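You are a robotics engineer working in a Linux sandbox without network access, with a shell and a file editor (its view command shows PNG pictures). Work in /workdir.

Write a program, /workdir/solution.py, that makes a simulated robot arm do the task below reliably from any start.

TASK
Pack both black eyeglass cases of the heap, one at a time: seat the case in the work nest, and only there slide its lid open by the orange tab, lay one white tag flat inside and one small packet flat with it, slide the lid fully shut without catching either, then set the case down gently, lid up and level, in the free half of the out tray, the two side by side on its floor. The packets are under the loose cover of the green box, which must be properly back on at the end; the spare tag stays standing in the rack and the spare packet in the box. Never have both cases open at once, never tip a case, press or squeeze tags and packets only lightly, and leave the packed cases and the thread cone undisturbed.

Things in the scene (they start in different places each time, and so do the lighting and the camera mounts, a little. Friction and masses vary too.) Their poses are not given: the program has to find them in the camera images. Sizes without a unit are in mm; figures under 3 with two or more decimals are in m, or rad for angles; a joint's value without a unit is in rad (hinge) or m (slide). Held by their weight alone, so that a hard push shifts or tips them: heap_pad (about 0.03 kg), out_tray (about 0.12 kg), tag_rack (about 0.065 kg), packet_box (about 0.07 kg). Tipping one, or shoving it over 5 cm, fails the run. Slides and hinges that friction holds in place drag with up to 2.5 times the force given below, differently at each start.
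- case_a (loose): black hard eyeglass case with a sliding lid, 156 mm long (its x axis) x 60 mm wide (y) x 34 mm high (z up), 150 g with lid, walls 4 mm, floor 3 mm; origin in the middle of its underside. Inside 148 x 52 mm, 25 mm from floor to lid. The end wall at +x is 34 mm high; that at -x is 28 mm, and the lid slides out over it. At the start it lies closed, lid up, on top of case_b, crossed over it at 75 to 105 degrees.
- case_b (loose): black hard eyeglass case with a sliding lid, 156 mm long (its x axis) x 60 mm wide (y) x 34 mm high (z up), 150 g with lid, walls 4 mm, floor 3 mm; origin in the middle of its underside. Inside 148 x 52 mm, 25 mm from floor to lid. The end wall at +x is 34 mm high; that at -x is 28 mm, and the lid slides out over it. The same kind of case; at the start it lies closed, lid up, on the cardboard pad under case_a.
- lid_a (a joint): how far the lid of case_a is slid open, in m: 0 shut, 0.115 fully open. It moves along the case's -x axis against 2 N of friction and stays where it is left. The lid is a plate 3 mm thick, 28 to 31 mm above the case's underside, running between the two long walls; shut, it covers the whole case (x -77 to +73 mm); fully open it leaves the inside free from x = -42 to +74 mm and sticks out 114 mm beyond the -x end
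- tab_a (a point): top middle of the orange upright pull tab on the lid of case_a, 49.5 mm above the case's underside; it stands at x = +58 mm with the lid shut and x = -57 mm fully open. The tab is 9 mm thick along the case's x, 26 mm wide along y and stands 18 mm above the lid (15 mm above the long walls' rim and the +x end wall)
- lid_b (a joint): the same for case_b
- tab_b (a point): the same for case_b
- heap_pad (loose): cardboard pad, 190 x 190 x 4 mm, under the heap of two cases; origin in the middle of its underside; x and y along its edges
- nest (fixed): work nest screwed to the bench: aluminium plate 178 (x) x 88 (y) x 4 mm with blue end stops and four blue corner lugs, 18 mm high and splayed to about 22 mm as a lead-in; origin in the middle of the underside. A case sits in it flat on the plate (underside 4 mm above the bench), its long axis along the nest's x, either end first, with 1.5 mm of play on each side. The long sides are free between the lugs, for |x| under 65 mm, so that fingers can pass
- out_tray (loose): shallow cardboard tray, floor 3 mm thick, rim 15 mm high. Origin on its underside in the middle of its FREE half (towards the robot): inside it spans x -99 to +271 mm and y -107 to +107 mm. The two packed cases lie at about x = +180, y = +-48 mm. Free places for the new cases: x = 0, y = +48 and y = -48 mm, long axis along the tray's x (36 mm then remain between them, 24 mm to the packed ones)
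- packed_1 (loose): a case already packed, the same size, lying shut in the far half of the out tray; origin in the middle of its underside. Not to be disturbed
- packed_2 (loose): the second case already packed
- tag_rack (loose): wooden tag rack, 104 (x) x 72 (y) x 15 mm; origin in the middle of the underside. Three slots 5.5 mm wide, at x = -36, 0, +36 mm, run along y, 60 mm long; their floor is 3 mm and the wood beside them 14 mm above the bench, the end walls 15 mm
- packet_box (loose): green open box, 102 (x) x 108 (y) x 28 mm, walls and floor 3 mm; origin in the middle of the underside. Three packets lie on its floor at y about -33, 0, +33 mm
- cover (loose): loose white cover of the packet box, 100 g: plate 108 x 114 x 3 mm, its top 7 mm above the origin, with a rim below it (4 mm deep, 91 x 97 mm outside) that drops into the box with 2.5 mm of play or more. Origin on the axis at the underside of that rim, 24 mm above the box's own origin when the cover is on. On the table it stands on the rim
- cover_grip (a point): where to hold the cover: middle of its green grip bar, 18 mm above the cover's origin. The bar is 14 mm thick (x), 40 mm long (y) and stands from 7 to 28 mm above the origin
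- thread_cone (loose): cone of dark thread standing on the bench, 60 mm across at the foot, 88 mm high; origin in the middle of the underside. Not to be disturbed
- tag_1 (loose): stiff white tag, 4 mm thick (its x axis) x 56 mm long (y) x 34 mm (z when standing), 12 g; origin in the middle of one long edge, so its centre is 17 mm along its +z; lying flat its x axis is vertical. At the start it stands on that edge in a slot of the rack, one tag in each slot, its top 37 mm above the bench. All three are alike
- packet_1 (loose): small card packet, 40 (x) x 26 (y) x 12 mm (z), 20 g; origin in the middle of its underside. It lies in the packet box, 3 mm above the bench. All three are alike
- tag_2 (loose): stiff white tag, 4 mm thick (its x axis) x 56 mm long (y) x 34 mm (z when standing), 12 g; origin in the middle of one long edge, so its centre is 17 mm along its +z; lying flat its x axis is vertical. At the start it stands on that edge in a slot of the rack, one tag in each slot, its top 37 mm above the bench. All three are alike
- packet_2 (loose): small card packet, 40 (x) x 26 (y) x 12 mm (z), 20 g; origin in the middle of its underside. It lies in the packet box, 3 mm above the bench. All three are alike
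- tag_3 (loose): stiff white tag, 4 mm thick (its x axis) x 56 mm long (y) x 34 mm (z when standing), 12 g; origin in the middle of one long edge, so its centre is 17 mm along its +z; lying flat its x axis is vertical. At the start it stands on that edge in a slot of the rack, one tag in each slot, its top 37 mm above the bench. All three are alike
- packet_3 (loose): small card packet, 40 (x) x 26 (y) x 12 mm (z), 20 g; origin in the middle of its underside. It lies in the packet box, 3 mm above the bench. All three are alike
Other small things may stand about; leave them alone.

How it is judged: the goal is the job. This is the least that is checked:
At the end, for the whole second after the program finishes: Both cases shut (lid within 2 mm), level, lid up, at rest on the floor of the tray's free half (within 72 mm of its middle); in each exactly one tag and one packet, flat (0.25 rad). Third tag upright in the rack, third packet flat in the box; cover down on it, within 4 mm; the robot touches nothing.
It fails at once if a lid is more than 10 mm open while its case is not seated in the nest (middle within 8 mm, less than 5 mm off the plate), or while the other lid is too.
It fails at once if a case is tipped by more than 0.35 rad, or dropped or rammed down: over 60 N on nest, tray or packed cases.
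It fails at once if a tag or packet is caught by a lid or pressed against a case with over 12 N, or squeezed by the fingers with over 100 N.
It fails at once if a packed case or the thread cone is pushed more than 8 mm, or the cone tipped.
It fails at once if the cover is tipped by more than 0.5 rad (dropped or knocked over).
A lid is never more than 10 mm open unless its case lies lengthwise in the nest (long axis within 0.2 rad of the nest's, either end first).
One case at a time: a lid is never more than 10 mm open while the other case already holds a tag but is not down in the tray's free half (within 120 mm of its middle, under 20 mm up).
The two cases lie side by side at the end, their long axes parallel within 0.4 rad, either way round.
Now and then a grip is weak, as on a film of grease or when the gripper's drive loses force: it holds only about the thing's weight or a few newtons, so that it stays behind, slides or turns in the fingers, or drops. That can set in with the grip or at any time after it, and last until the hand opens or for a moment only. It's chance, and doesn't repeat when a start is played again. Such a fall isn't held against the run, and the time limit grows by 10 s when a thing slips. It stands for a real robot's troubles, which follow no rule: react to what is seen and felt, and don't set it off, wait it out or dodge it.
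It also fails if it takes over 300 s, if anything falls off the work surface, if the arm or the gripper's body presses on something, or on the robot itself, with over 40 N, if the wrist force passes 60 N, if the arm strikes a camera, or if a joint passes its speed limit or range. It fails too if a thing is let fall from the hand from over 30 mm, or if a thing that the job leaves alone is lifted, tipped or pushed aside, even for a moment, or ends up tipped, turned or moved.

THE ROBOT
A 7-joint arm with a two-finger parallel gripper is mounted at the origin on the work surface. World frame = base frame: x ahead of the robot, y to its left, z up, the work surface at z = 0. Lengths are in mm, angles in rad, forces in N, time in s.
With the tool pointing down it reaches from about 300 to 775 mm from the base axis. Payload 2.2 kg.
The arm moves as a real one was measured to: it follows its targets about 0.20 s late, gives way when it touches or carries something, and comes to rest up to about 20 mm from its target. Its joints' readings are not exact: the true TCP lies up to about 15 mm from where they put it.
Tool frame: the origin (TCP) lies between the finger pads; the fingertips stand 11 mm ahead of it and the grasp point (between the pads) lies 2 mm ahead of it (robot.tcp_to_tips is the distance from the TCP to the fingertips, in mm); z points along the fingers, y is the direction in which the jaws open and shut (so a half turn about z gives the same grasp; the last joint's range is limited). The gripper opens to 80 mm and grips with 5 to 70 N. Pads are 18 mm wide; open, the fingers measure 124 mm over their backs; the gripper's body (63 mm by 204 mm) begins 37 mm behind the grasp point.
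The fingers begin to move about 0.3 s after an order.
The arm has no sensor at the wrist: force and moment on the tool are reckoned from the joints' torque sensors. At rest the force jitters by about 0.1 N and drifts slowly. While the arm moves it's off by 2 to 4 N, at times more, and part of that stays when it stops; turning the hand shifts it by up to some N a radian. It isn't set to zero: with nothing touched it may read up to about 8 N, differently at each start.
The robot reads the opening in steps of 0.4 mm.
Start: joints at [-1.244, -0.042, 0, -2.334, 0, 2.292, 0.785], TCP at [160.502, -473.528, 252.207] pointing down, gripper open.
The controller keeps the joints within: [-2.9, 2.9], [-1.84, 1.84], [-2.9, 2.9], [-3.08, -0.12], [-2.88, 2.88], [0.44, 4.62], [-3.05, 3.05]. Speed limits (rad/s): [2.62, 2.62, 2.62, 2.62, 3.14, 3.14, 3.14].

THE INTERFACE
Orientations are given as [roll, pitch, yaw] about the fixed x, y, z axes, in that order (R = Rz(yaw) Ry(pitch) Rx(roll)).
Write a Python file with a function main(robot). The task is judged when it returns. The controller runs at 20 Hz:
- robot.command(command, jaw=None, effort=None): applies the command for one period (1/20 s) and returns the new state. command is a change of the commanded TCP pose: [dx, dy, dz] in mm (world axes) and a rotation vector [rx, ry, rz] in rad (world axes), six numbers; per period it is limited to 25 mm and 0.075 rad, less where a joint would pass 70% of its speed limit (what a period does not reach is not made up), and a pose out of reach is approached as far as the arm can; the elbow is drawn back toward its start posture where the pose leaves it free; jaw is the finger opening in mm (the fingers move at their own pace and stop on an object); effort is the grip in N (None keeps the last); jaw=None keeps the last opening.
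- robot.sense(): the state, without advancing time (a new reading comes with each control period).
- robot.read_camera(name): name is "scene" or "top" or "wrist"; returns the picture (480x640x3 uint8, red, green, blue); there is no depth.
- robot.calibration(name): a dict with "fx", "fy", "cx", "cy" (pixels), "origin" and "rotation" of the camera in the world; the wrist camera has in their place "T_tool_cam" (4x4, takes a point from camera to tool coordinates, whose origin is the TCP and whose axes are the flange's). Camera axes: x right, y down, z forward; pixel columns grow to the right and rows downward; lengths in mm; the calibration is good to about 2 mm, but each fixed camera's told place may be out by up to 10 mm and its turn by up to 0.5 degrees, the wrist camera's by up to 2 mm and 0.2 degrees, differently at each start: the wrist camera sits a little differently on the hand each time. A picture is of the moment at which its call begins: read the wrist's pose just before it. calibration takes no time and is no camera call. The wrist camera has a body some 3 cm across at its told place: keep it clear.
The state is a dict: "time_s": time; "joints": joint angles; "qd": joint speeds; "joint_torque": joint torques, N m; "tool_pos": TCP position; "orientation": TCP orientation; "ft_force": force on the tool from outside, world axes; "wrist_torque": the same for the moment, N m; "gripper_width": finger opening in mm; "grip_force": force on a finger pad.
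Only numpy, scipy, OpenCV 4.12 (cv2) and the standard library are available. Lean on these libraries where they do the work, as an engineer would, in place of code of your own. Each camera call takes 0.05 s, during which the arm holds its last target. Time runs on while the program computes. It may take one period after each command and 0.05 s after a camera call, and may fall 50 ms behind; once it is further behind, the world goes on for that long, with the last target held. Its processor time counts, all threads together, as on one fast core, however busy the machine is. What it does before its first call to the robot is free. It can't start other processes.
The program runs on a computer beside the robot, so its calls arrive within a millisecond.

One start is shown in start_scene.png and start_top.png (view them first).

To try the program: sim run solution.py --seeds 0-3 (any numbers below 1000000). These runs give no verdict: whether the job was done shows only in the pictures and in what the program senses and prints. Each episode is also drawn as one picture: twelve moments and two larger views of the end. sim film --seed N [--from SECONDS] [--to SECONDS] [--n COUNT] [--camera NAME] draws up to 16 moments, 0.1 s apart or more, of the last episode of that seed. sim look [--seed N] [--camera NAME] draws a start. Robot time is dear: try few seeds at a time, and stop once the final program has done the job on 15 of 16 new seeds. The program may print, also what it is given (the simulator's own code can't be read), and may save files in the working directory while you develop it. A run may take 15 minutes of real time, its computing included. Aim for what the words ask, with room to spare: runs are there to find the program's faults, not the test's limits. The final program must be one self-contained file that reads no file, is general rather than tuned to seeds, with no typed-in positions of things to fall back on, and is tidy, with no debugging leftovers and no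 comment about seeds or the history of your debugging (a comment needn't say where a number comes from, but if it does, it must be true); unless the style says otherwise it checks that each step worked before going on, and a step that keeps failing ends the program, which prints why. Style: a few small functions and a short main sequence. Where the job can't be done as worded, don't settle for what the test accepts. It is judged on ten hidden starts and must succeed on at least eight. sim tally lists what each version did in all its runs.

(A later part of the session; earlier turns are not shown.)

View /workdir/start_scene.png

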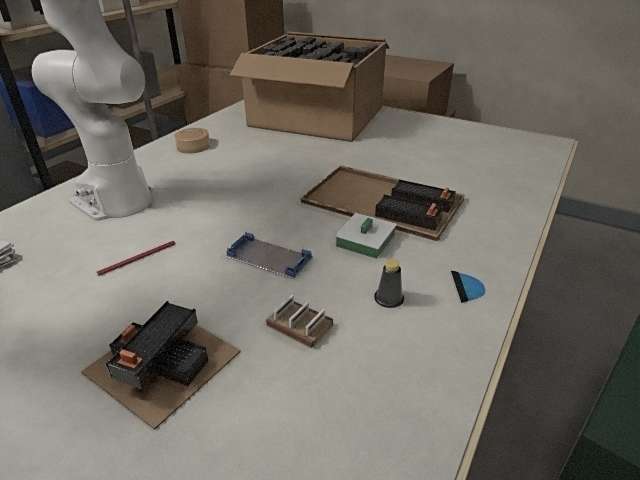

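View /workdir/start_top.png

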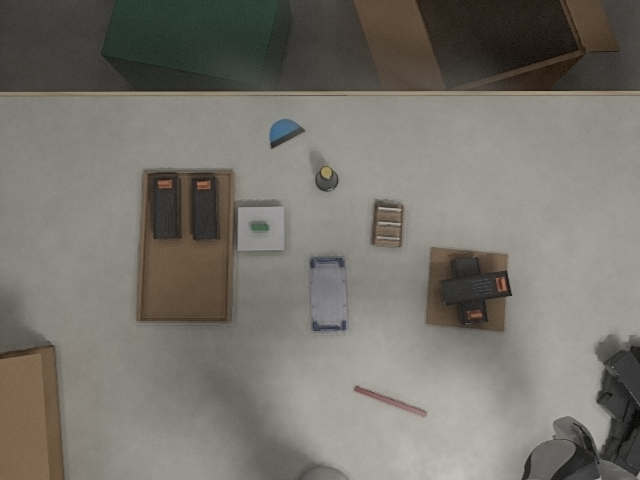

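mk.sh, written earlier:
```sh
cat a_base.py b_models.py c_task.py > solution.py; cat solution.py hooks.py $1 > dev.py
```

```bash
cd /workdir && cat a_base.py b_models.py
```

```bash
cd /workdir && cat -n c_task.py; cat hooks.py inj.py mk.sh show.py
```

```text
"""Pack two eyeglass cases, each with one tag and one packet.

The top camera gives the rough layout.  Every grasp and every placement is measured with the
wrist camera, by fitting the thing's known edges to the picture, and is checked afterwards.
Poses are 4x4 matrices in mm, in the frame in which the arm reads its own position.
"""
from contextlib import suppress

import cv2
import numpy as np
from numpy.linalg import inv, norm
from scipy.optimize import least_squares

cv2.setNumThreads(1)
PI = np.pi
MID_YAW = PI / 4


class Failure(Exception):
    """A step keeps failing: the program ends."""


class Retry(Exception):
    """One attempt at a step went wrong."""


# ---------------------------------------------------------------- poses

def turn(vector):
    return cv2.Rodrigues(np.array(vector, float))[0]


def pose(x=0.0, y=0.0, z=0.0, yaw=0.0, pitch=0.0, roll=0.0):
    T = np.eye(4)
    T[:3, :3] = turn([0, 0, yaw]) @ turn([0, pitch, 0]) @ turn([roll, 0, 0])
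    T[:3, 3] = x, y, z
    return T


def shifted(T, step):
    """T moved by a translation and a rotation vector, both in world axes."""
    out = T.copy()
    out[:3, 3] += step[:3]
    out[:3, :3] = turn(step[3:]) @ T[:3, :3]
    return out


def difference(A, B):
    """The step that shifts B to A."""
    return np.r_[A[:3, 3] - B[:3, 3], cv2.Rodrigues(A[:3, :3] @ B[:3, :3].T)[0].ravel()]


def apply(T, points):
    return np.asarray(points) @ T[:3, :3].T + T[:3, 3]


def raised(T, dz):
    return pose(z=dz) @ T


def yaw_of(T):
    return np.arctan2(T[1, 0], T[0, 0])


def tilt_of(T):
    return np.arccos(min(1.0, T[2, 2]))


def level(T):
    return pose(*T[:3, 3], yaw_of(T))


def wrap(angle):
    return (angle + PI) % (2 * PI) - PI


def facing(T, yaw):
    """T or its half turn, whichever points nearer to yaw."""
    return T if abs(wrap(yaw_of(T) - yaw)) <= PI / 2 else T @ pose(yaw=PI)


def handy(T):
    """The hand pose T or its half turn, whichever keeps the last joint nearer to mid-range."""
    return facing(T, MID_YAW)


def across(T):
    """A hand pose at T with the jaws along T's x axis."""
    return handy(T @ pose(yaw=PI / 2))


def coordinates(T):
    """The arguments of pose() that give T, with the yaw counted the way the last joint can turn."""
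    return np.r_[T[:3, 3], MID_YAW + wrap(yaw_of(T) - MID_YAW), -np.arcsin(T[2, 0]), np.arctan2(T[2, 1], T[2, 2])]


# ---------------------------------------------------------------- the arm

# A hand pose has its origin at the TCP, z up along the fingers, y along the jaws, x to the camera.
FLIP = pose(roll=PI)
TIPS = 11.0
LINKS = [(0, 333, 0), (0, 0, -1), (0, 316, 1), (82.5, 0, 1), (-82.5, 384, -1), (0, 0, 1), (88, 0, 1)]
JOINT_FRICTION = np.array([0.7, 0.75, 0.7, 0.65, 0.75, 0.7, 0.35])
JOINT_SPRING, TOOL_SPRING = np.diag([40, 30, 50, 25, 35, 25, 10]), np.diag([250] * 3 + [15] * 3)
JOINT_DAMPER, TOOL_DAMPER = np.diag([4, 6, 5, 5, 3, 2, 1]), np.diag([20] * 3 + [2] * 3)
SI = np.array([1e-3] * 3 + [1.0] * 3)
RATE = 20


def jacobian(joints, tcp):
    T, axes, origins = np.eye(4), [], []
    for (a, d, twist), q in zip(LINKS, joints):
        T = T @ pose(a, roll=twist * PI / 2) @ pose(z=d, yaw=q)
        axes.append(T[:3, 2])
        origins.append(T[:3, 3])
    return np.c_[np.cross(axes, tcp - np.array(origins)) / 1000, axes].T


class Arm:
    """Follows a goal pose closely by making up for the soft arm's joint friction and sag."""

    def __init__(self, robot):
        self.robot, self.jaw, self.effort = robot, 80.0, 20.0
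        self.read(robot.sense())
        self.sent, self.goals, self.trim = self.pose, [self.pose] * 4, np.zeros(6)
        self.forces = [self.state["ft_force"]] * 10
        self.held = None       # the fingers' opening while they hold something
        self.released = None   # the hand's pose when it last lost or let go of something

    def read(self, state):
        self.state, self.width = state, state["gripper_width"]
        self.pose = pose(*state["tool_pos"], *state["orientation"][::-1]) @ FLIP

    @property
    def goal(self):
        return self.goals[-1]

    def command_for(self, goal, soft):
        """The change of the commanded pose that pulls the joints towards goal, through their friction."""
        self.goals = self.goals[1:] + [goal]
        J, qd = jacobian(self.state["joints"], self.pose[:3, 3]), np.array(self.state["qd"])
        to_joints = J.T @ inv(J @ J.T + 1e-4 * np.eye(6))
        speed = difference(goal, self.goals[-2]) * SI * RATE
        self.error = difference(self.goals[0], self.pose)
        if not soft:
            self.trim += 0.12 * np.clip(self.error * SI, -0.004, 0.004)
        wanted = speed + (self.error * SI + 0.06 * (speed - J @ qd)) / 0.15
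        v = qd + to_joints @ (wanted - J @ qd)
        torque = (0.85 * JOINT_FRICTION * np.tanh((v + 0.15 * qd) / 0.009)
                  + (JOINT_DAMPER + J.T @ TOOL_DAMPER @ J) @ v)
        lead = J @ np.linalg.solve(JOINT_SPRING + J.T @ TOOL_SPRING @ J, torque) + self.trim
        command = difference(shifted(self.goals[-2], lead / SI), self.sent)
        joint_speed = abs(to_joints @ (command * SI)).max() * RATE
        return command / max(1.0, norm(command[:3]) / 22, norm(command[3:]) / 0.07, joint_speed / 1.7)

    def step(self, goal, soft=False):
        """One control period towards goal; soft leaves out the integral action, for contact."""
        self.read(self.robot.sense())
        command = self.command_for(goal, soft)
        self.sent = shifted(self.sent, command)
        self.read(self.robot.command(command, jaw=self.jaw, effort=self.effort))
        self.forces = self.forces[1:] + [self.state["ft_force"]]
        if self.held is not None and abs(self.width - self.held) > 3:
            self.held, self.released = None, self.pose
            raise Retry("it slipped from the fingers")

    def resistance(self, way, limit):
        """A test for whether something opposes motion along way with about limit newtons."""
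        free = np.mean(self.forces[-4:], 0)
        return lambda: (free - np.mean(self.forces[-2:], 0)) @ way > limit or self.error[:3] @ way > 0.8 * limit

    def move(self, target, speed=300.0, limit=18.0, least_grip=0.0):
        """A smooth straight move, given up if something resists with limit newtons or the grip fades."""
        start = coordinates(self.goal)
        path = coordinates(target) - start
        length, angle = norm(path[:3]), norm(path[3:] * [1, 2.2, 2.2])
        seconds = max(1.5 * length / speed, (length / 130) ** 0.5, 1.2 * angle, (1.5 * angle) ** 0.5)
        blocked = self.resistance(path[:3] / max(length, 1.0), limit)
        for u in np.linspace(0, 1, int(seconds * RATE) + 3)[1:]:
            self.step(pose(*start + path * u * u * (3 - 2 * u)))
            if blocked():
                raise Retry("something is in the way")
            if least_grip and self.state["grip_force"] < least_grip:
                raise Retry("the grip has gone weak")

    def press(self, target, limit, speed=12.0):
        """Creep towards target until something resists with limit newtons."""
        start = self.goal
        path = difference(target, start)
        count = int(norm(path[:3]) / speed * RATE) + 1
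        touching = self.resistance(path[:3] / norm(path[:3]), limit)
        for i in range(1, count + 5):
            self.step(shifted(start, path * min(1, i / count)), soft=True)
            if touching():
                break
        self.relax()

    def wait(self, periods, soft=False):
        for _ in range(periods):
            self.step(self.goal, soft)

    def settle(self, tolerance=0.8):
        self.wait(4)
        for _ in range(16):
            if norm(self.error[:3]) < tolerance and norm(self.error[3:]) < tolerance / 100:
                return
            self.wait(1)

    def relax(self):
        """Take the present pose as the goal, so that the arm stops pushing."""
        self.goals = [self.pose] * 4

    def fingers(self, jaw, effort=None):
        """Order an opening and wait until the fingers have stopped."""
        if self.held is not None:
            self.held, self.released = None, self.pose
        self.jaw, self.effort = jaw, effort or self.effort
        self.wait(8, soft=True)
        for _ in range(30):
            before = self.width
            self.wait(2, soft=True)
            if abs(self.width - before) < 0.5:
                return

    def grip(self, width, effort):
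        self.fingers(max(0.0, width - 15), effort)
        if abs(self.width - width) > 2.5:
            raise Retry(f"the fingers closed to {self.width:.1f} mm instead of {width:.0f} mm")
        self.held = self.width


# ---------------------------------------------------------------- vision

# Each colour is the mix of red, green and blue in which a thing is brighter than its surroundings.
# GREY marks an edge that may be brighter on either side.
DARK, ORANGE, BLUE, GREEN, WOOD, WHITE, GREY = range(7)
COLOURS = np.array([[-0.4, 0, -0.6], [0.8, 0, -0.8], [-1.5, 0, 1.5], [-1.2, 2, -0.8], [2, 0, -2], [0, 0, 1],
                    [0.6, 0.6, 0.6]], np.float32)


def shade(rgb, colour):
    """How much of a colour there is in each pixel."""
    return np.maximum((rgb * COLOURS[colour]).sum(-1) + np.float32(255) * (colour == DARK), 0)


def side(normal, span, colour, top, foot=None, step=4.0):
    """Samples along one straight side of a model.

    top and foot are (distance along the normal, height) of the two edges that can form its outline.
    A row holds the point on either edge, the outward normal and the colour.
    """
    n = np.array([*normal, 0.0])
    count = max(2, int((abs(span[1] - span[0]) - 3) / step) + 1)
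    along = np.outer(np.linspace(min(span) + 1.5, max(span) - 1.5, count), np.abs(n[[1, 0, 2]]))
    edges = [along + n * d + [0, 0, z] for d, z in (top, foot or top)]
    return np.c_[edges[0], edges[1], np.tile(n, (count, 1)), np.full(count, colour)]


def block(x, y, lx, ly, top, foot, colour, step=4.0):
    xs, ys = (x - lx / 2, x + lx / 2), (y - ly / 2, y + ly / 2)
    return np.vstack([side(n, span, colour, (d, top), (d, foot), step) for n, span, d in (
        ((1, 0), ys, xs[1]), ((-1, 0), ys, -xs[0]), ((0, 1), xs, ys[1]), ((0, -1), xs, -ys[0]))])


class View:
    """One picture with the pose of its camera."""

    def __init__(self, image, calibration, T):
        self.image, self.T = image.astype(np.float32), T
        c = calibration
        self.P = np.array([[c["fx"], 0, c["cx"]], [0, c["fy"], c["cy"]], [0, 0, 1]]) @ inv(T)[:3]

    def project(self, points):
        h = points @ self.P[:, :3].T + self.P[:, 3]
        return h[..., :2] / h[..., 2:]

    def plan(self, T, cells, size):
        """The picture as if taken squarely on T's xy plane: columns along x, NaN where unseen."""
        corner = -size * (np.array(cells) - 1) / 2
        H = self.P @ T @ np.array([[size, 0, corner[0]], [0, size, corner[1]], [0, 0, 0], [0, 0, 1]])
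        spread = max(0.5, 0.4 * size * norm(self.P[0, :3]) / 1.25 / abs(self.T[2, 3] - T[2, 3]))
        return cv2.warpPerspective(cv2.GaussianBlur(self.image, (0, 0), spread), H, tuple(cells),
                                   flags=cv2.INTER_LINEAR | cv2.WARP_INVERSE_MAP, borderValue=(np.nan,) * 3)

    def outline(self, model, T):
        """The model's points that form its outline from here, in the model's frame."""
        eye = apply(inv(T), self.T[:3, 3])
        out = [((model[:, k:k + 3] - eye) * model[:, 6:9]).sum(1) / (eye[2] - model[:, k + 2]) for k in (0, 3)]
        return np.where((out[0] >= out[1])[:, None], model[:, :3], model[:, 3:6])

    def search(self, model, guess, radius, span, size=2.0, allowed=None):
        """Coarse search, shifting the guess by up to radius and turning it by up to span: (pose, score)."""
        model, centre = model[::1 + len(model) // 90], guess[:3, 3]
        extent = norm(model[:, :2], axis=1).max()
        z = centre[2] + np.median(model[:, 2])
        reach, margin = int(radius / size), int(1.3 * extent / size) + 6
        plan = self.plan(pose(*centre[:2], z), [2 * (reach + margin) + 1] * 2, size)
        light = 2 * (cv2.blur(np.nan_to_num(plan.mean(2)), (5, 5)) + 20)
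        slopes = {c: [np.nan_to_num(cv2.Sobel(shade(plan, c), -1, *d)) / light for d in ((1, 0), (0, 1))]
                  for c in set(model[:, 9].astype(int))}
        kinds, kind_of = np.unique(model[:, 6:], axis=0, return_inverse=True)
        grid = np.arange(-reach, reach + 1) * size
        places = np.dstack(np.meshgrid(centre[0] + grid, centre[1] + grid, [z]))
        turns = round(span * extent / size / 1.6)
        eye, n, best = self.T[:3, 3], len(grid), (None, -1.0)
        for yaw in np.arange(-turns, turns + 1) * span / max(turns, 1):
            T = shifted(guess, [0, 0, 0, 0, 0, yaw])
            rays = apply(T, self.outline(model, T)) - eye
            cells = np.rint((eye + rays * (z - eye[2]) / rays[:, 2:] - centre)[:, :2] / size).astype(int)
            maps = []
            for kind in kinds:
                (nx, ny, _), (gx, gy) = T[:3, :3] @ kind[:3], slopes[int(kind[3])]
                drop = cv2.addWeighted(gx, -2 * nx, gy, -2 * ny, 0)
                maps.append(np.clip(abs(drop) if kind[3] == GREY else drop, -0.5, 1))
            score = np.zeros((n, n), np.float32)
            for (i, j), k in zip(np.clip(cells + margin, 0, 2 * margin), kind_of.ravel()):
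                score += maps[k][j:j + n, i:i + n]
            if allowed:
                score *= allowed(places)
            j, i = np.unravel_index(score.argmax(), score.shape)
            if score[j, i] / len(model) > best[1]:
                best = pose(grid[i], grid[j]) @ T, score[j, i] / len(model)
        return best

    def edges(self, model, T, reach):
        """For each sample of the model, the best edge within reach pixels across its outline."""
        points = self.outline(model, T)
        uv = self.project(apply(T, points))
        along = self.project(apply(T, points + np.cross([0, 0, 1], model[:, 6:9]))) - uv
        across = np.c_[-along[:, 1], along[:, 0]] / norm(along, axis=1)[:, None]
        steps = np.arange(-reach - 2, reach + 2.1, 0.5)
        lines = (uv[:, None] + steps[:, None] * across[:, None]).astype(np.float32)
        rgb = cv2.remap(self.image, lines, None, cv2.INTER_LINEAR, borderValue=(np.nan,) * 3)
        value = shade(rgb, model[:, 9:].astype(int)) / (rgb.mean((1, 2))[:, None] + 20)
        seen = np.isfinite(value).all(1)
        value = cv2.blur(np.nan_to_num(value), (3, 1))
        drop, steps = value[:, :-6] - value[:, 6:], steps[4:-4]
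        drop = np.where(model[:, 9:] == GREY, abs(drop), drop)
        before, middle, after = drop[:, :-2], drop[:, 1:-1], drop[:, 2:]
        peaks = middle * ((middle >= before) & (middle >= after)) * (1 - 0.5 * (steps / (reach + 1)) ** 2)
        best = np.arange(len(peaks)), peaks.argmax(1)
        a, b, c = before[best], middle[best], after[best]
        offset = steps[best[1]] + 0.25 * (a - c) / np.minimum(a - 2 * b + c, -1e-9)
        found = seen & (peaks[best] > 0.06)
        return points[found], across[found], (uv + offset[:, None] * across)[found], seen.sum()

    def fit(self, model, guess, dz=20.0, tilt=0.01, dyaw=1.0, reaches=(10, 5, 3)):
        """Refine a pose on the picture's edges: returns (pose, share of the visible outline that fits).

        dz, tilt and dyaw say how far the height, the tilt and the yaw are expected to be from the guess.
        """
        x, prior = np.zeros(6), np.array([0, 0, 1 / dz, 1 / tilt, 1 / tilt, 1 / dyaw])
        for reach in reaches:
            points, across, uv, seen = self.edges(model, shifted(guess, x), reach)
            if len(points) < 10:
                return guess, 0.0

            def misfit(x):
                return np.r_[((self.project(apply(shifted(guess, x), points)) - uv) * across).sum(1), x * prior]

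            def loss(z):
                rho = np.array([np.log1p(z), 1 / (1 + z), -1 / (1 + z) ** 2])
                rho[0, -6:], rho[1, -6:], rho[2, -6:] = z[-6:], 1, 0
                return rho * [[1], [1], [0]]

            x = least_squares(misfit, x, loss=loss, f_scale=reach / 4, x_scale="jac", max_nfev=6, ftol=1e-3).x
        return shifted(guess, x), (abs(misfit(x)[:-6]) < 1.5).sum() / max(seen, len(model) / 3)

    def match(self, model, guesses, radius, span, allowed=None, accept=None, **priors):
        """Search round each guess and refine the best finds: returns (pose, share that fits)."""
        finds = sorted((self.search(model, T, radius, span, allowed=allowed) for T in guesses), key=lambda f: -f[1])
        lifts = (0, -4, 4) if priors.get("dz", 20) > 2 else (0,)
        fits = [self.fit(model, raised(T, h), **priors) for T, _ in finds[:5] for h in lifts]
        return max(((T, share * (accept is None or accept(T))) for T, share in fits), key=lambda f: f[1])

    def locate(self, name, model, guesses, radius, span, least=0.5, **options):
        T, share = self.match(model, guesses, radius, span, **options)
        if share < least:
            raise Retry(f"the {name} is not where it should be")
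        return T

# ---------------------------------------------------------------- the things' outlines

SIGNS = (1, -1)
TAB_SHUT, LID_TRAVEL, FLOOR = 58.0, 115.0, 3.0
CASE_WALLS = np.vstack([side((0, s), (-78, 78), DARK, (29.6, 33.8), (29, 0)) for s in SIGNS]
                       + [side((1, 0), (-30, 30), DARK, (77.5, 33.8), (77, 0), 3)])
TAB = np.vstack([side((1, 0), (-13, 13), ORANGE, (TAB_SHUT + 4.6, 48.3), (TAB_SHUT + 8, 31.5), 2),
                 side((-1, 0), (-13, 13), ORANGE, (4.6 - TAB_SHUT, 48.3), (9.6 - TAB_SHUT, 31.5), 2)]
                + [side((0, s), (TAB_SHUT - 5.5, TAB_SHUT + 5.5), ORANGE, (12.4, 48.3), (16, 31.5), 1) for s in SIGNS])
CASE = np.vstack([CASE_WALLS, side((-1, 0), (-26, 26), DARK, (76.7, 31), (77, 0), 3), TAB])
NEST = np.vstack(
    [part for a in SIGNS for b in SIGNS for part in (
        side((0, b), (a * 66, a * 87), BLUE, (38.6, 18.7), (38.5, 4), 2),
        side((0, -b), (a * 66, a * 87), BLUE, (-32.6, 22), (-32.6, 4), 2),
        side((-a, 0), (b * 31.5, b * 37.5), BLUE, (-66, 14), (-66, 4), 1))]
    + [part for a in SIGNS for part in (
        side((a, 0), (-23, 23), BLUE, (85.8, 18.7), (86, 4), 2),
        side((-a, 0), (-23, 23), BLUE, (-80, 14), (-80, 4), 2))])
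NEST_ENDS = np.vstack([block(a * 82, 0, 9, 72, 16, 4, BLUE) for a in SIGNS])
PAD = block(0, 0, 190, 190, 4, 0, WOOD)
TRAY_RIM = block(86, 0, 378, 232, 15, 0, WOOD)
TRAY = np.vstack([TRAY_RIM] + [block(180, s * 48, 156, 60, 37, 3, DARK, 12) for s in SIGNS])
RACK = block(0, 0, 104, 72, 15, 0, WOOD, 3)
BAR = block(0, 0, 13.2, 38.4, 28, 7, GREEN, 1.5)
COVER = np.vstack([BAR, block(0, 0, 108, 114, 7, 4, GREY)])
BOX = block(0, 0, 102, 108, 28, 0, GREEN)
FINGERTIPS = np.vstack([part for s in SIGNS for part in (
    side((1, 0), (s * 40, s * 47.5), DARK, (6.3, -11.3), step=0.6),
    side((0, -s), (-1, 6), DARK, (-40, -11.3), step=1), side((0, -s), (-10, -3), DARK, (-40, -11.3), step=1))])


def tag_pixels(rgb):
    """Masks of a tag's pale face and of the thin dark lines printed on it."""
    grey = rgb.mean(2)
    ground = cv2.morphologyEx(grey, cv2.MORPH_CLOSE, np.ones((7, 7)))
    pale = (np.ptp(rgb, axis=2) < 0.17 * ground) & (ground > 100)
    return pale, pale & (grey < 0.89 * ground)


def packet_pixels(rgb):
    """Masks of a packet's face, card or blue, and of its blue band."""
    tint = (rgb[..., 0] - rgb[..., 2]) / (rgb.mean(2) + 10)
    face = (abs(tint) > 0.2) & (rgb[..., 1] < rgb.max(2))
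    return face, face & (tint < 0)


class Item:
    """A tag or a packet.  Its pose is at its centre: x along its width, y along its length."""

    def __init__(self, name, width, length, thickness, colour, pixels, rounding=0.0):
        self.name, self.width, self.length, self.thickness, self.pixels = name, width, length, thickness, pixels
        self.lying = block(0, 0, width - rounding, length - rounding, thickness / 2, -thickness / 2, colour, 2)
        self.standing = block(0, 0, thickness, length - rounding, width / 2, -width / 2, colour, 2)

    def lowest_edge(self, T):
        """The middle of the long edge that is lowest when the item has the pose T."""
        edges = apply(T, [[a * self.width / 2, 0, b * self.thickness / 2] for a in SIGNS for b in SIGNS])
        return edges[edges[:, 2].argmin()]

    def find_lying(self, view, guesses, radius, span, others=(), **priors):
        """Its pose if the view shows its outline, its face and its marks; else None."""
        face, marks = (cv2.blur(mask.astype(np.float32), (45, 45)) for mask in self.pixels(view.image))
        likely = ((face > 0.5) & (marks > 0.03)).astype(np.float32)

        def allowed(places):
            uv = view.project(places).astype(np.float32)
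            return cv2.remap(likely, uv, None, cv2.INTER_NEAREST) * apart_from(others, 12)(places)

        def accept(T):
            top = view.plan(T @ pose(z=self.thickness / 2), (2 * self.width - 8, 2 * self.length - 8), 0.5)
            face, marks = self.pixels(np.nan_to_num(top))
            note("      accept", face.mean().round(2), marks.mean().round(2)) if DEBUG else 0
            return face.mean() > 0.5 and 0.035 < marks.mean() < 0.4

        T, share = view.match(self.lying, guesses, radius, span, allowed, accept, **priors)
        note("   ", self.name, coordinates(T).round(2), round(share, 2))
        return T if share > 0.55 else None


def apart_from(others, distance):
    """A search mask that leaves out the places of the other things of a kind."""
    return lambda places: np.all([norm(places[..., :2] - T[:2, 3], axis=2) > distance for T in others], 0)


TAG = Item("tag", 34, 56, 4, GREY, tag_pixels)
PACKET = Item("packet", 26, 40, 12, WOOD, packet_pixels, rounding=0.5)
DEBUG=False
```

```text
     1	
     2	
     3	# ---------------------------------------------------------------- the work cell
     4	
     5	class Cell:
     6	    """The arm, its camera, and where each thing was last seen."""
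     7	
     8	    def __init__(self, robot):
     9	        self.robot, self.arm = robot, Arm(robot)
    10	        self.lens = robot.calibration("wrist")
    11	        self.camera = self.calibrated(FLIP @ np.array(self.lens["T_tool_cam"]))
    12	        lens = robot.calibration("top")
    13	        top = View(robot.read_camera("top"), lens, pose(*lens["origin"], *lens["rotation"][::-1]))
    14	        nest, pad, tray, rack, cover = (survey(top, *thing) for thing in (
    15	            ("nest", NEST_ENDS, 0, PI / 2), ("heap", PAD, 0, PI / 4), ("tray", TRAY, 0, PI),
    16	            ("rack", RACK, 0, PI / 2), ("cover", BAR, 24, PI / 2)))
    17	        spot = free_spot(top, nest, pad, tray, cover)
    18	        self.bench, self.case, self.opening, self.packed = 0.0, None, 0.0, []
    19	        self.approach = 80.0   # the fingers' opening before the last grip
    20	        self.lost = None       # after a mishap: the hand's pose where it happened
    21	        self.misses = 0        # after a mishap: how many tries in a row have gripped nothing
    22	        self.nest = attempt(self, "finding the nest", see_nest, nest)
    23	        shift = pose(*self.nest[:3, 3] - nest[:3, 3])
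    24	        self.pad, self.tray, self.rack, self.cover, self.spot = (shift @ T for T in (pad, tray, rack, cover, spot))
    25	        self.box, self.bench = raised(self.cover, -24), self.nest[2, 3]
    26	        self.rise(100)
    27	
    28	    def calibrated(self, camera):
    29	        """The wrist camera's place on the hand, corrected by where it sees the open fingertips."""
    30	        view = View(self.robot.read_camera("wrist"), self.lens, camera)
    31	        seen, share = view.fit(FINGERTIPS, np.eye(4), dz=5, tilt=1e-4, dyaw=1e-3, reaches=(16, 8, 4, 3))
    32	        if share < 0.5:
    33	            raise Failure("the wrist camera does not show the fingertips")
    34	        return pose(*-seen[:3, 3]) @ camera
    35	
    36	    def picture(self):
    37	        self.arm.read(self.robot.sense())
    38	        return View(self.robot.read_camera("wrist"), self.lens, self.arm.pose @ self.camera)
    39	
    40	    def look(self, hand):
    41	        self.arm.jaw = 80.0
    42	        self.arm.move(hand)
    43	        self.arm.settle(2.0)
    44	        return self.picture()
    45	
    46	    def rise(self, height, speed=300.0, **checks):
    47	        """Straight up, until the TCP is that high over the bench."""
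    48	        lift = self.bench + height - self.arm.goal[2, 3]
    49	        if lift > 1:
    50	            self.arm.move(raised(self.arm.goal, lift), speed, **checks)
    51	
    52	
    53	def survey(top, name, model, z, span):
    54	    """Find a thing anywhere under the top camera."""
    55	    T, score = top.search(model, pose(*top.T[:2, 3], z), 480, span, size=4.0)
    56	    if score < 0.2:
    57	        raise Failure(f"the top camera does not show the {name}")
    58	    return level(top.fit(model, T, dz=0.1, tilt=1e-4, reaches=(3, 2))[0])
    59	
    60	
    61	def free_spot(top, nest, pad, tray, cover):
    62	    """Bare bench for the cover: near the box, clear of the lids' travel and off the cases' routes."""
    63	    size, frame = 4.0, pose(*top.T[:2, 3], 0, yaw_of(cover))
    64	    plan = top.plan(frame, (241, 241), size)
    65	    grid = (np.arange(241) - 120) * size
    66	    places = apply(frame, np.dstack(np.meshgrid(grid, grid, [0.0])))
    67	    grey = np.nan_to_num(plan.mean(2))
    68	    usual = np.nanmedian(plan.reshape(-1, 3), 0)
    69	    tint = np.ptp(np.nan_to_num(plan / usual), axis=2)
    70	    dark = grey < 0.45 * usual.mean()
    71	    busy = dark | (tint > 0.12) | (cv2.morphologyEx(grey, cv2.MORPH_GRADIENT, np.ones((3, 3))) > 0.12 * usual.mean())
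    72	    for T, half in ((nest, (200, 44)), (cover, (54, 57))):
    73	        busy |= (abs(apply(inv(T), places)[..., :2]) < half).all(2)
    74	
    75	    def grown(mask, lx, ly):
    76	        return cv2.dilate(mask.astype(np.uint8), np.ones((int(ly / size) | 1, int(lx / size) | 1))) > 0
    77	
    78	    reach = norm(places, axis=2)
    79	    cost = norm(places - cover[:3, 3], axis=2) + 3 * np.maximum(0, 370 - reach)
    80	    for end in (pad, tray):
    81	        a, b = nest[:3, 3], end[:3, 3]
    82	        along = np.clip((places - a) @ (b - a) / norm(b - a) ** 2, 0, 1)
    83	        cost += 4 * np.maximum(0, 145 - norm(places - a - along[..., None] * (b - a), axis=2))
    84	    cost[grown(busy, 132, 138) | grown(dark, 224, 84) | (reach < 320) | (reach > 730)] = np.inf
    85	    if np.isinf(cost.min()):
    86	        raise Failure("there is no free place on the bench for the cover")
    87	    return pose(*places.reshape(-1, 3)[cost.argmin()], yaw_of(cover))
    88	
    89	
    90	def see_nest(cell, guess):
    91	    view = cell.look(across(guess) @ pose(-30, 0, 150))
    92	    T = view.locate("nest", NEST, [raised(guess, h) for h in (-10, 0, 10)], 44, 0.15)
    93	    return cell.look(across(level(T)) @ pose(-40, 0, 62)).locate("nest", NEST, [level(T)], 6, 0.04)
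    94	
    95	
    96	# ---------------------------------------------------------------- picking, placing, trying again
    97	
    98	def attempt(cell, what, step, *arguments, tries=6):
    99	    """Run a step until it passes its own checks."""
   100	    cell.lost, cell.misses = None, 0
   101	    for _ in range(tries):
   102	        cell.arm.released = None
   103	        try:
   104	            return step(cell, *arguments)
   105	        except Retry as reason:
   106	            print(f"{what}: {reason}")
   107	            back_off(cell)
   108	    raise Failure(f"{what} failed {tries} times")
   109	
   110	
   111	def back_off(cell):
   112	    """Put down whatever is still in the fingers, note where things went wrong, and rise."""
   113	    arm = cell.arm
   114	    arm.relax()
   115	    with suppress(Retry):
   116	        if arm.held is not None:
   117	            arm.wait(6)
   118	            arm.press(raised(arm.goal, cell.bench - arm.goal[2, 3]), 4, 20)
   119	    arm.fingers(max(arm.jaw, cell.approach))
   120	    if arm.released is not None:
   121	        cell.lost, cell.misses = arm.released, 0
   122	    else:
   123	        cell.lost, cell.misses = arm.pose if cell.lost is None else cell.lost, cell.misses + 1
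   124	    with suppress(Retry):
   125	        cell.rise(125, 120)
   126	
   127	
   128	def resting(cell, T, heights, slope):
   129	    """Guesses for how a thing may have come to rest near T: at several heights, level or tilted."""
   130	    tilts = [(0, 0)] + [(s * slope, 0) for s in SIGNS] + [(0, s * slope) for s in SIGNS]
   131	    return [pose(*T[:2, 3], cell.bench + h, yaw_of(T), *tilt) for h in heights for tilt in tilts]
   132	
   133	
   134	def pick(cell, hand, width, opening, effort, clear):
   135	    """Come down on the hand pose from clear mm above it and grip."""
   136	    arm = cell.arm
   137	    arm.jaw = cell.approach = opening
   138	    arm.move(raised(hand, clear))
   139	    arm.settle(1.5)
   140	    if abs(arm.width - opening) > 2:
   141	        arm.fingers(opening)
   142	    arm.move(raised(hand, 5), 50, limit=6)
   143	    arm.press(hand, 3, 14)
   144	    arm.grip(width, effort)
   145	
   146	
   147	def lift(cell, height):
   148	    cell.rise(height, 80, least_grip=cell.arm.effort / 2)
   149	
   150	
   151	def set_down(cell, hand, opening, clear, beyond, limit):
   152	    """Lower what is held, slowly from clear mm above the hand pose, until it rests; then let go."""
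   153	    arm = cell.arm
   154	    arm.move(raised(hand, clear), 60, limit=7)
   155	    arm.settle()
   156	    arm.press(raised(hand, -beyond), limit, 14)
   157	    note("   set down", difference(arm.pose, hand).round(3))
   158	    arm.fingers(opening)
   159	
   160	
   161	# ---------------------------------------------------------------- the cover
   162	
   163	def see_cover(cell):
   164	    view = cell.look(across(level(cell.cover)) @ pose(-33, 0, 72))
   165	    cell.cover = view.locate("cover", COVER, [cell.cover], 30, 0.3, dz=5, tilt=0.03)
   166	
   167	
   168	def see_box(cell):
   169	    view = cell.look(across(level(cell.box)) @ pose(-33, 0, 70))
   170	    cell.box = view.locate("box", BOX, [level(cell.box)], 20, 0.15)
   171	    return view
   172	
   173	
   174	def move_cover(cell, target):
   175	    """Carry the cover to target; returns how far from there it is seen to lie."""
   176	    arm = cell.arm
   177	    if cell.lost is not None:
   178	        near = pose(*cell.lost[:2, 3], cell.bench, yaw_of(cell.cover))
   179	        view = cell.look(across(near) @ pose(-20, 0, 180))
   180	        cell.cover = view.locate("cover", COVER, resting(cell, near, (0, 14, 26), 0.25), 80, 0.6, tilt=0.1)
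   181	    see_cover(cell)
   182	    pick(cell, across(cell.cover) @ pose(z=22), 14, 36, 30, clear=20)
   183	    hand = across(target) @ pose(z=22)
   184	    lift(cell, max(62, arm.goal[2, 3] - cell.bench + 14))
   185	    arm.move(raised(hand, cell.bench + 62 - hand[2, 3]), 200)
   186	    set_down(cell, hand, 30, clear=9, beyond=7, limit=3.5)
   187	    cell.cover = target
   188	    cell.rise(target[2, 3] - cell.bench + 72)
   189	    see_cover(cell)
   190	    off = difference(facing(cell.cover, yaw_of(target)), target)
   191	    note("   cover", off.round(3))
   192	    return off
   193	
   194	
   195	def uncover(cell):
   196	    off = move_cover(cell, cell.spot)
   197	    if norm(off[:2]) > 12 or off[2] > 8:
   198	        raise Retry("the cover is not at its place on the bench")
   199	
   200	
   201	def cover_up(cell):
   202	    off = move_cover(cell, raised(cell.box, 24))
   203	    if norm(off[:2]) > 3.2 or off[2] > 1.8 or norm(off[3:5]) > 0.035:
   204	        raise Retry("the cover is not down on the box")
   205	
   206	
   207	# ---------------------------------------------------------------- the cases
   208	
   209	CASE_GRIP = 29.5
   210	
   211	
   212	def see_heap(cell, height):
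   213	    view = cell.look(handy(cell.pad) @ pose(-15, 0, 200))
   214	    cell.case = view.locate("case", CASE, [raised(cell.pad, height)], 50, PI, least=0.35)
   215	
   216	
   217	def see_case(cell, radius=12):
   218	    view = cell.look(handy(level(cell.case)) @ pose(0, 0, 115))
   219	    cell.case = view.locate("case", CASE, [cell.case], radius, 0.1, tilt=0.01 + tilt_of(cell.case))
   220	
   221	
   222	def see_lid(cell, opening=None):
   223	    """Look at the case in the nest and measure how far its lid is open, if possible near opening."""
   224	    view = cell.look(across(level(cell.case)) @ pose(-50, 0, 76))
   225	    cell.case = view.locate("case", CASE_WALLS, [level(cell.case)], 8, 0.05, dz=3)
   226	    guesses = [cell.case @ pose(-s) for s in (np.arange(0, 121, 15) if opening is None else [opening])]
   227	    lid = view.locate("tab", TAB, guesses, 8, 0, least=0.45, dz=0.1, tilt=1e-4, dyaw=1e-3)
   228	    cell.opening = -(inv(cell.case) @ lid)[0, 3]
   229	    note("   case", difference(facing(cell.case, yaw_of(cell.nest)), raised(cell.nest, 4)).round(3), "lid", cell.opening.round(2))
   230	    return view
   231	
   232	
   233	def case_in_hand(cell, expected):
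   234	    """Where the case sits in the hand, from the end that the camera sees."""
   235	    view, hand = cell.picture(), cell.arm.pose
   236	    model = CASE[(apply(expected, CASE[:, :3])[:, 0] > 25) & (CASE[:, 9] == DARK)]
   237	    for slide, pitch in ((0, 0), (7, 0), (0, 0.13), (0, -0.13), (7, 0.13), (7, -0.13), (4, 0.26), (4, -0.26)):
   238	        guess = hand @ pose(z=-slide, pitch=pitch) @ expected
   239	        T, share = view.fit(model, guess, tilt=0.03, reaches=(20, 10, 5, 3))
   240	        if share > 0.65:
   241	            note("   in hand", difference(inv(hand) @ T, expected).round(3), round(share, 2))
   242	            return inv(hand) @ T
   243	    raise Retry("the case has turned in the fingers")
   244	
   245	
   246	def move_case(cell, target, height, clear):
   247	    """Carry the case, its underside that high over the bench, to target."""
   248	    arm = cell.arm
   249	    if cell.lost is not None:
   250	        near = pose(*cell.lost[:2, 3], cell.bench, yaw_of(cell.lost))
   251	        view = cell.look(handy(near) @ pose(-10, 0, 220))
   252	        guesses = resting(cell, near, (3, 20, 38), 0.25)
   253	        cell.case = view.locate("case", CASE, guesses + [T @ pose(yaw=PI) for T in guesses], 70, 0.6,
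   254	                                least=0.4, allowed=apart_from(cell.packed, 35), tilt=0.1)
   255	    see_case(cell)
   256	    pick(cell, handy(cell.case) @ pose(z=CASE_GRIP), 60, 80, 40, clear=24)
   257	    held = inv(arm.pose) @ cell.case
   258	    lift(cell, max(height, cell.case[2, 3] - cell.bench + 22) + CASE_GRIP)
   259	    held = case_in_hand(cell, held)
   260	    target = facing(target, yaw_of(handy(target) @ held))
   261	    arm.move(raised(target @ inv(held), cell.bench + height - target[2, 3]), 220)
   262	    held = case_in_hand(cell, held)
   263	    set_down(cell, target @ inv(held), 70, clear, beyond=7, limit=5)
   264	    cell.case = target
   265	    cell.rise(80)
   266	
   267	
   268	def check_place(cell, target, reach, where):
   269	    off = difference(facing(cell.case, yaw_of(target)), target)
   270	    note("   place", off.round(3))
   271	    if norm(off[:2]) > reach or off[2] > 3 or norm(off[3:5]) > 0.045 or abs(off[5]) > 0.1:
   272	        raise Retry(f"the case is not down in {where}")
   273	
   274	
   275	def seat_case(cell):
   276	    seat = cell.nest @ pose(z=4)
   277	    move_case(cell, seat, 36, 22)
   278	    see_lid(cell, 0.0)
   279	    check_place(cell, seat, 4, "the nest")
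   280	
   281	
   282	def slide_lid(cell, opening):
   283	    """Slide the lid by its tab; to shut it, push on gently against its stop."""
   284	    arm = cell.arm
   285	    if cell.lost is not None:
   286	        see_lid(cell)
   287	
   288	    def at(slide):
   289	        return across(cell.case @ pose(TAB_SHUT - slide, 0, 37.5 + TIPS))
   290	
   291	    pick(cell, at(cell.opening), 9, 22, 20, clear=20)
   292	    arm.move(at(opening or min(3.0, cell.opening)), 75, limit=12)
   293	    if opening:
   294	        arm.wait(5, soft=True)
   295	    else:
   296	        arm.press(at(-12), 6, 10)
   297	    arm.relax()
   298	    arm.fingers(20)
   299	    cell.rise(80)
   300	    see_lid(cell, opening)
   301	    if abs(cell.opening - opening) > (5 if opening else 1.2):
   302	        raise Retry(f"the lid stands {cell.opening:.1f} mm open")
   303	
   304	
   305	def see_tray(cell):
   306	    view = cell.look(handy(level(cell.tray)) @ pose(-20, 0, 165))
   307	    cell.tray = view.locate("tray", TRAY_RIM, [level(cell.tray)], 24, 0.08, dz=3)
   308	
   309	
   310	def case_to_tray(cell, y):
   311	    place = cell.tray @ pose(0, y, 3)
   312	    move_case(cell, place, 32, 8)
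   313	    see_case(cell)
   314	    check_place(cell, place, 8, "the tray")
   315	    cell.packed.append(cell.case)
   316	
   317	
   318	# ---------------------------------------------------------------- tags and packets
   319	
   320	LEAN, LIGHT_GRIP, MIDDLE = 0.6, 8.0, 16.0
   321	UPRIGHT = pose(pitch=PI / 2)
   322	
   323	
   324	def stray(cell, item, others):
   325	    """Search for an item round the place where it was lost; None if it is not seen there."""
   326	    near = pose(*cell.lost[:2, 3], cell.bench, yaw_of(cell.lost) + cell.misses * PI / 2)
   327	    view = cell.look(handy(near) @ pose(-25, 0, 165))
   328	    T = item.find_lying(view, resting(cell, near, (3, 18, 36), 0.55), 90, PI / 2, others, tilt=0.2)
   329	    if T is not None:
   330	        view = cell.look(handy(level(T)) @ pose(-50, 0, 85))
   331	        T = item.find_lying(view, [T, level(T)], 10, 0.15, tilt=0.2)
   332	    in_case = (abs(apply(inv(cell.case), near[:3, 3])[:2]) < (78, 30)).all()
   333	    if T is None and (in_case or item is PACKET):
   334	        view = cell.look(across(level(cell.case)) @ pose(-60, 0, 90)) if in_case else view
   335	        guesses = resting(cell, near, (16, 26), 0.3)
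   336	        T, share = view.match(item.standing, guesses, 20 if in_case else 90, PI / 2, apart_from(others, 18), tilt=0.1)
   337	        note("   standing", coordinates(T).round(2), share)
   338	        return T @ UPRIGHT if share > 0.8 else None
   339	    return T
   340	
   341	
   342	def recover(cell, item, others):
   343	    """Find a lost item.  If its ends were out of reach, first move it by its sides to the open bench."""
   344	    T = stray(cell, item, others)
   345	    if T is None or cell.misses % 2 == 0:
   346	        return T
   347	    pick(cell, grasp_of(T @ pose(yaw=PI / 2)), item.width, item.width + 11, LIGHT_GRIP, clear=28)
   348	    lift(cell, 75)
   349	    hand = handy(cell.nest @ pose(0, np.copysign(135, (inv(cell.nest) @ T)[1, 3]), TIPS))
   350	    cell.arm.move(raised(hand, 64), 220)
   351	    set_down(cell, hand, item.width + 11, clear=22, beyond=3, limit=3)
   352	    cell.lost, cell.misses = cell.arm.released, 0
   353	    cell.rise(100)
   354	    return stray(cell, item, others)
   355	
   356	
   357	def next_tag(cell, left):
   358	    """The pose of the tag to take, when there were that many left in the rack."""
   359	    slot, *spares = (0, 36, -36)[-left:]
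   360	    if cell.lost is not None:
   361	        T = recover(cell, TAG, [cell.rack @ pose(x) for x in spares])
   362	        if T is not None:
   363	            return T
   364	    rack = handy(level(cell.rack))
   365	    view = cell.look(rack @ pose(-10, 0, 90, pitch=-LEAN))
   366	    cell.rack = view.locate("rack", RACK, [rack], 24, 0.1, dz=3)
   367	    return cell.rack @ pose(slot, 0, 20) @ UPRIGHT
   368	
   369	
   370	def next_packet(cell, left):
   371	    """The pose of the packet to take: a lost one, or else the one with most room for the fingers."""
   372	    view, found = see_box(cell), []
   373	    while len(found) < left:
   374	        T = PACKET.find_lying(view, [across(cell.box @ pose(z=9))], 40, 0.8, found, dz=0.3, tilt=1e-3)
   375	        if T is None:
   376	            break
   377	        found.append(T)
   378	    T = recover(cell, PACKET, found) if cell.lost is not None and len(found) < left else None
   379	    if T is None and (not found or len(found) < left and cell.lost is not None):
   380	        raise Retry("a packet is missing")
   381	    found.sort(key=lambda P: abs((inv(cell.box) @ P)[0, 3]))
   382	    return found[cell.misses % len(found)] if T is None else T
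   383	
   384	
   385	def lies_flat(cell, item, bed):
   386	    """Whether the item lies flat in the open case, bed mm above the case's underside."""
   387	    view = see_lid(cell, cell.opening)
   388	    guess = across(cell.case @ pose(MIDDLE, 0, bed + item.thickness / 2))
   389	    T = item.find_lying(view, [guess], 40, 0.6, dz=3, tilt=0.1)
   390	    if T is None:
   391	        return False
   392	    inside = inv(cell.case) @ T
   393	    return abs(inside[1, 3]) < 16 and inside[2, 3] < bed + item.thickness / 2 + 3 and tilt_of(inside) < 0.2
   394	
   395	
   396	def grasp_of(T):
   397	    """The hand pose that takes an item by its ends.
   398	
   399	    For a standing item the hand leans, so that the item hangs aslant once the hand is upright.
   400	    """
   401	    length = T[:3, 1]
   402	    hand = handy(pose(*T[:3, 3], np.arctan2(-length[0], length[1]), 0, np.arcsin(length[2])))
   403	    x, _, z = hand[:3, :3].T @ T[:3, 0]
   404	    slant = np.arctan(x / z) if abs(z) > 1e-6 else PI / 2
   405	    lean = np.clip(slant - LEAN, -LEAN, 0) if slant > -0.25 else max(0, slant + LEAN)
   406	    tips = TIPS * np.cos(lean) + 9 * abs(np.sin(lean))
   407	    return raised(hand, tips - 3.2) @ pose(pitch=lean)
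   408	
   409	
   410	def lay_in(cell, item, T, bed):
   411	    """Take the item at T and bring its lowest edge down to the bed in the case, where it settles flat."""
   412	    arm = cell.arm
   413	    pick(cell, grasp_of(T), item.length, item.length + 11, LIGHT_GRIP, clear=28)
   414	    held = inv(arm.pose) @ T
   415	    x, _, z = item.lowest_edge(held)
   416	    aside = np.sign(x - held[0, 3]) * item.width / 2 - x
   417	    hand = across(cell.case @ pose(MIDDLE, 0, max(bed + 1 - z, FLOOR + 15))) @ pose(aside)
   418	    lift(cell, 60 - z)
   419	    arm.move(raised(hand, cell.bench + 60 - z - hand[2, 3]), 220)
   420	    arm.settle(2.0)
   421	    set_down(cell, hand, item.length + 6, clear=6, beyond=0, limit=3)
   422	    cell.rise(80)
   423	
   424	
   425	def put_item(cell, item, choose, left, bed):
   426	    fell_near_case = cell.lost is not None and norm((cell.lost - cell.case)[:2, 3]) < 110
   427	    if fell_near_case and lies_flat(cell, item, bed):
   428	        return
   429	    lay_in(cell, item, choose(cell, left), bed)
   430	    if not lies_flat(cell, item, bed):
   431	        raise Retry(f"the {item.name} does not lie flat in the case")
   432	
   433	
   434	# ---------------------------------------------------------------- the job
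   435	
   436	def pack_case(cell, height, left, y):
   437	    """Pack the case lying at that height on the heap from the stock that is left; put it at y in the tray."""
   438	    attempt(cell, "finding the case", see_heap, height)
   439	    attempt(cell, "seating the case", seat_case)
   440	    attempt(cell, "opening the lid", slide_lid, LID_TRAVEL)
   441	    attempt(cell, "laying in the tag", put_item, TAG, next_tag, left, FLOOR)
   442	    attempt(cell, "laying in the packet", put_item, PACKET, next_packet, left, FLOOR + TAG.thickness)
   443	    attempt(cell, "shutting the lid", slide_lid, 0.0)
   444	    attempt(cell, "finding the tray", see_tray)
   445	    attempt(cell, "putting the case in the tray", case_to_tray, y)
   446	
   447	
   448	def main(robot):
   449	    try:
   450	        cell = Cell(robot)
   451	        attempt(cell, "taking the cover off", uncover)
   452	        far = np.sign((cell.tray[:3, 3] - cell.nest[:3, 3]) @ cell.tray[:3, 1])
   453	        pack_case(cell, height=38, left=3, y=48 * far)
   454	        pack_case(cell, height=4, left=2, y=-48 * far)
   455	        attempt(cell, "finding the box", see_box)
   456	        attempt(cell, "putting the cover back", cover_up)
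   457	        print("Both cases are packed.")
   458	    except Failure as reason:
   459	        print(f"Stopped: {reason}")

import pickle as _pk, builtins as _b
np.set_printoptions(precision=3,suppress=True,linewidth=170)
_L=dict(log=[],shots=[],fits=[],ev=[]);_R=[None]
def print(*a):
    t=_R[0].sense()['time_s'];_L['ev'].append((t,a));_b.print('%6.1f'%t,*a)
note=print
_step=Arm.step
def _s(self,g,soft=False):
    try:_step(self,g,soft)
    finally:_L['log'].append((g,self.state,self.error.copy(),self.held))
Arm.step=_s
_vi=View.__init__
def _v(self,im,c,T):
    _vi(self,im,c,T);self.k=len(_L['shots']);_L['shots'].append((_R[0].sense()['time_s'],im,c,T))
View.__init__=_v
_fit=View.fit
def _f(self,m,g,*a,**k):
    r=_fit(self,m,g,*a,**k);_L['fits'].append((self.k,m,r[0],r[1]));return r
View.fit=_f
_att=attempt
def attempt(cell,what,*a,**k):
    if VERBOSE: print('>',what)
    return _att(cell,what,*a,**k)
_main=main
def main(r):
    _R[0]=r;n='%d_%d'%tuple(abs(r.calibration('top')['origin'][[0,2]]*10))
    try:_main(r)
    finally:_b.print('log',n);_pk.dump(_L,open(f'd/r_{n}.pk','wb'))
VERBOSE=False
# forced drops: {grip width class, occurrence: delay}
import random
_g=Arm.grip;_I=dict(t=None,n={},left=0)
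def _grip(self,w,e):
    _g(self,w,e);k=_I['n'][w]=_I['n'].get(w,0)+1;_I['t']=None
    if (w,k) in PLAN:
        d=random.Random().uniform(*PLAN[w,k]);_I['t']=self.state['time_s']+d-.3;_I['w']=w;print('inject',w,round(d,2))
Arm.grip=_grip
_s2=Arm.step
def _s3(self,g,soft=False):
    j=self.jaw
    if _I['t'] and self.state['time_s']>_I['t'] and self.held is not None: _I['t']=None;_I['left']=6
    if _I['left']>0: _I['left']-=1;self.jaw=_I['w']+5
    try:_s2(self,g,soft)
    finally:self.jaw=j
Arm.step=_s3
cat a_base.py b_models.py c_task.py > solution.py; cat solution.py hooks.py $1 > dev.py
from t_top import *
import sys
from plot import plot
L=pickle.load(open(f'd/r_{sys.argv[1]}.pk','rb'));t0,t1=(float(a) for a in sys.argv[2:4]);I=[]
for k,(t,im,c,T) in enumerate(L['shots']):
    if t0<=t<=t1:
        v=View(im,c,T);d=im[...,::-1].copy();best={}
        for kk,m,P,q in L['fits']:
            if kk==k and q>=best.get(len(m),(0,0,-1))[2]: best[len(m)]=(m,P,q)
        for m,P,q in best.values(): draw(v,m,P,d)
        cv2.putText(d,'%d t=%.1f '%(k,t)+' '.join('%.2f'%b[2] for b in best.values()),(5,470),0,.8,(0,255,255),2);I.append(d)
W=3 if len(I)<=9 else 4 if len(I)<=16 else 5 if len(I)<=25 else 6
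I+=[I[0]*0]*(-len(I)%W);M=np.vstack([np.hstack(I[i:i+W]) for i in range(0,len(I),W)]);cv2.imwrite('m.png',cv2.resize(M,None,fx=3/W,fy=3/W,interpolation=cv2.INTER_AREA))
l=[a for a in L['log'] if t0<=a[1]['time_s']<=t1];T=[a[1]['time_s'] for a in l]
plot(T,[('z',[a[0][2,3] for a in l]),('err',np.clip([a[2][:3] for a in l],-6,6)),('rot',np.clip([a[2][3:] for a in l],-.03,.03)),('F',[a[1]['ft_force'] for a in l]),('grip',[(a[1]['grip_force'],a[1]['gripper_width']) for a in l])],'m2.png',H=230)
```

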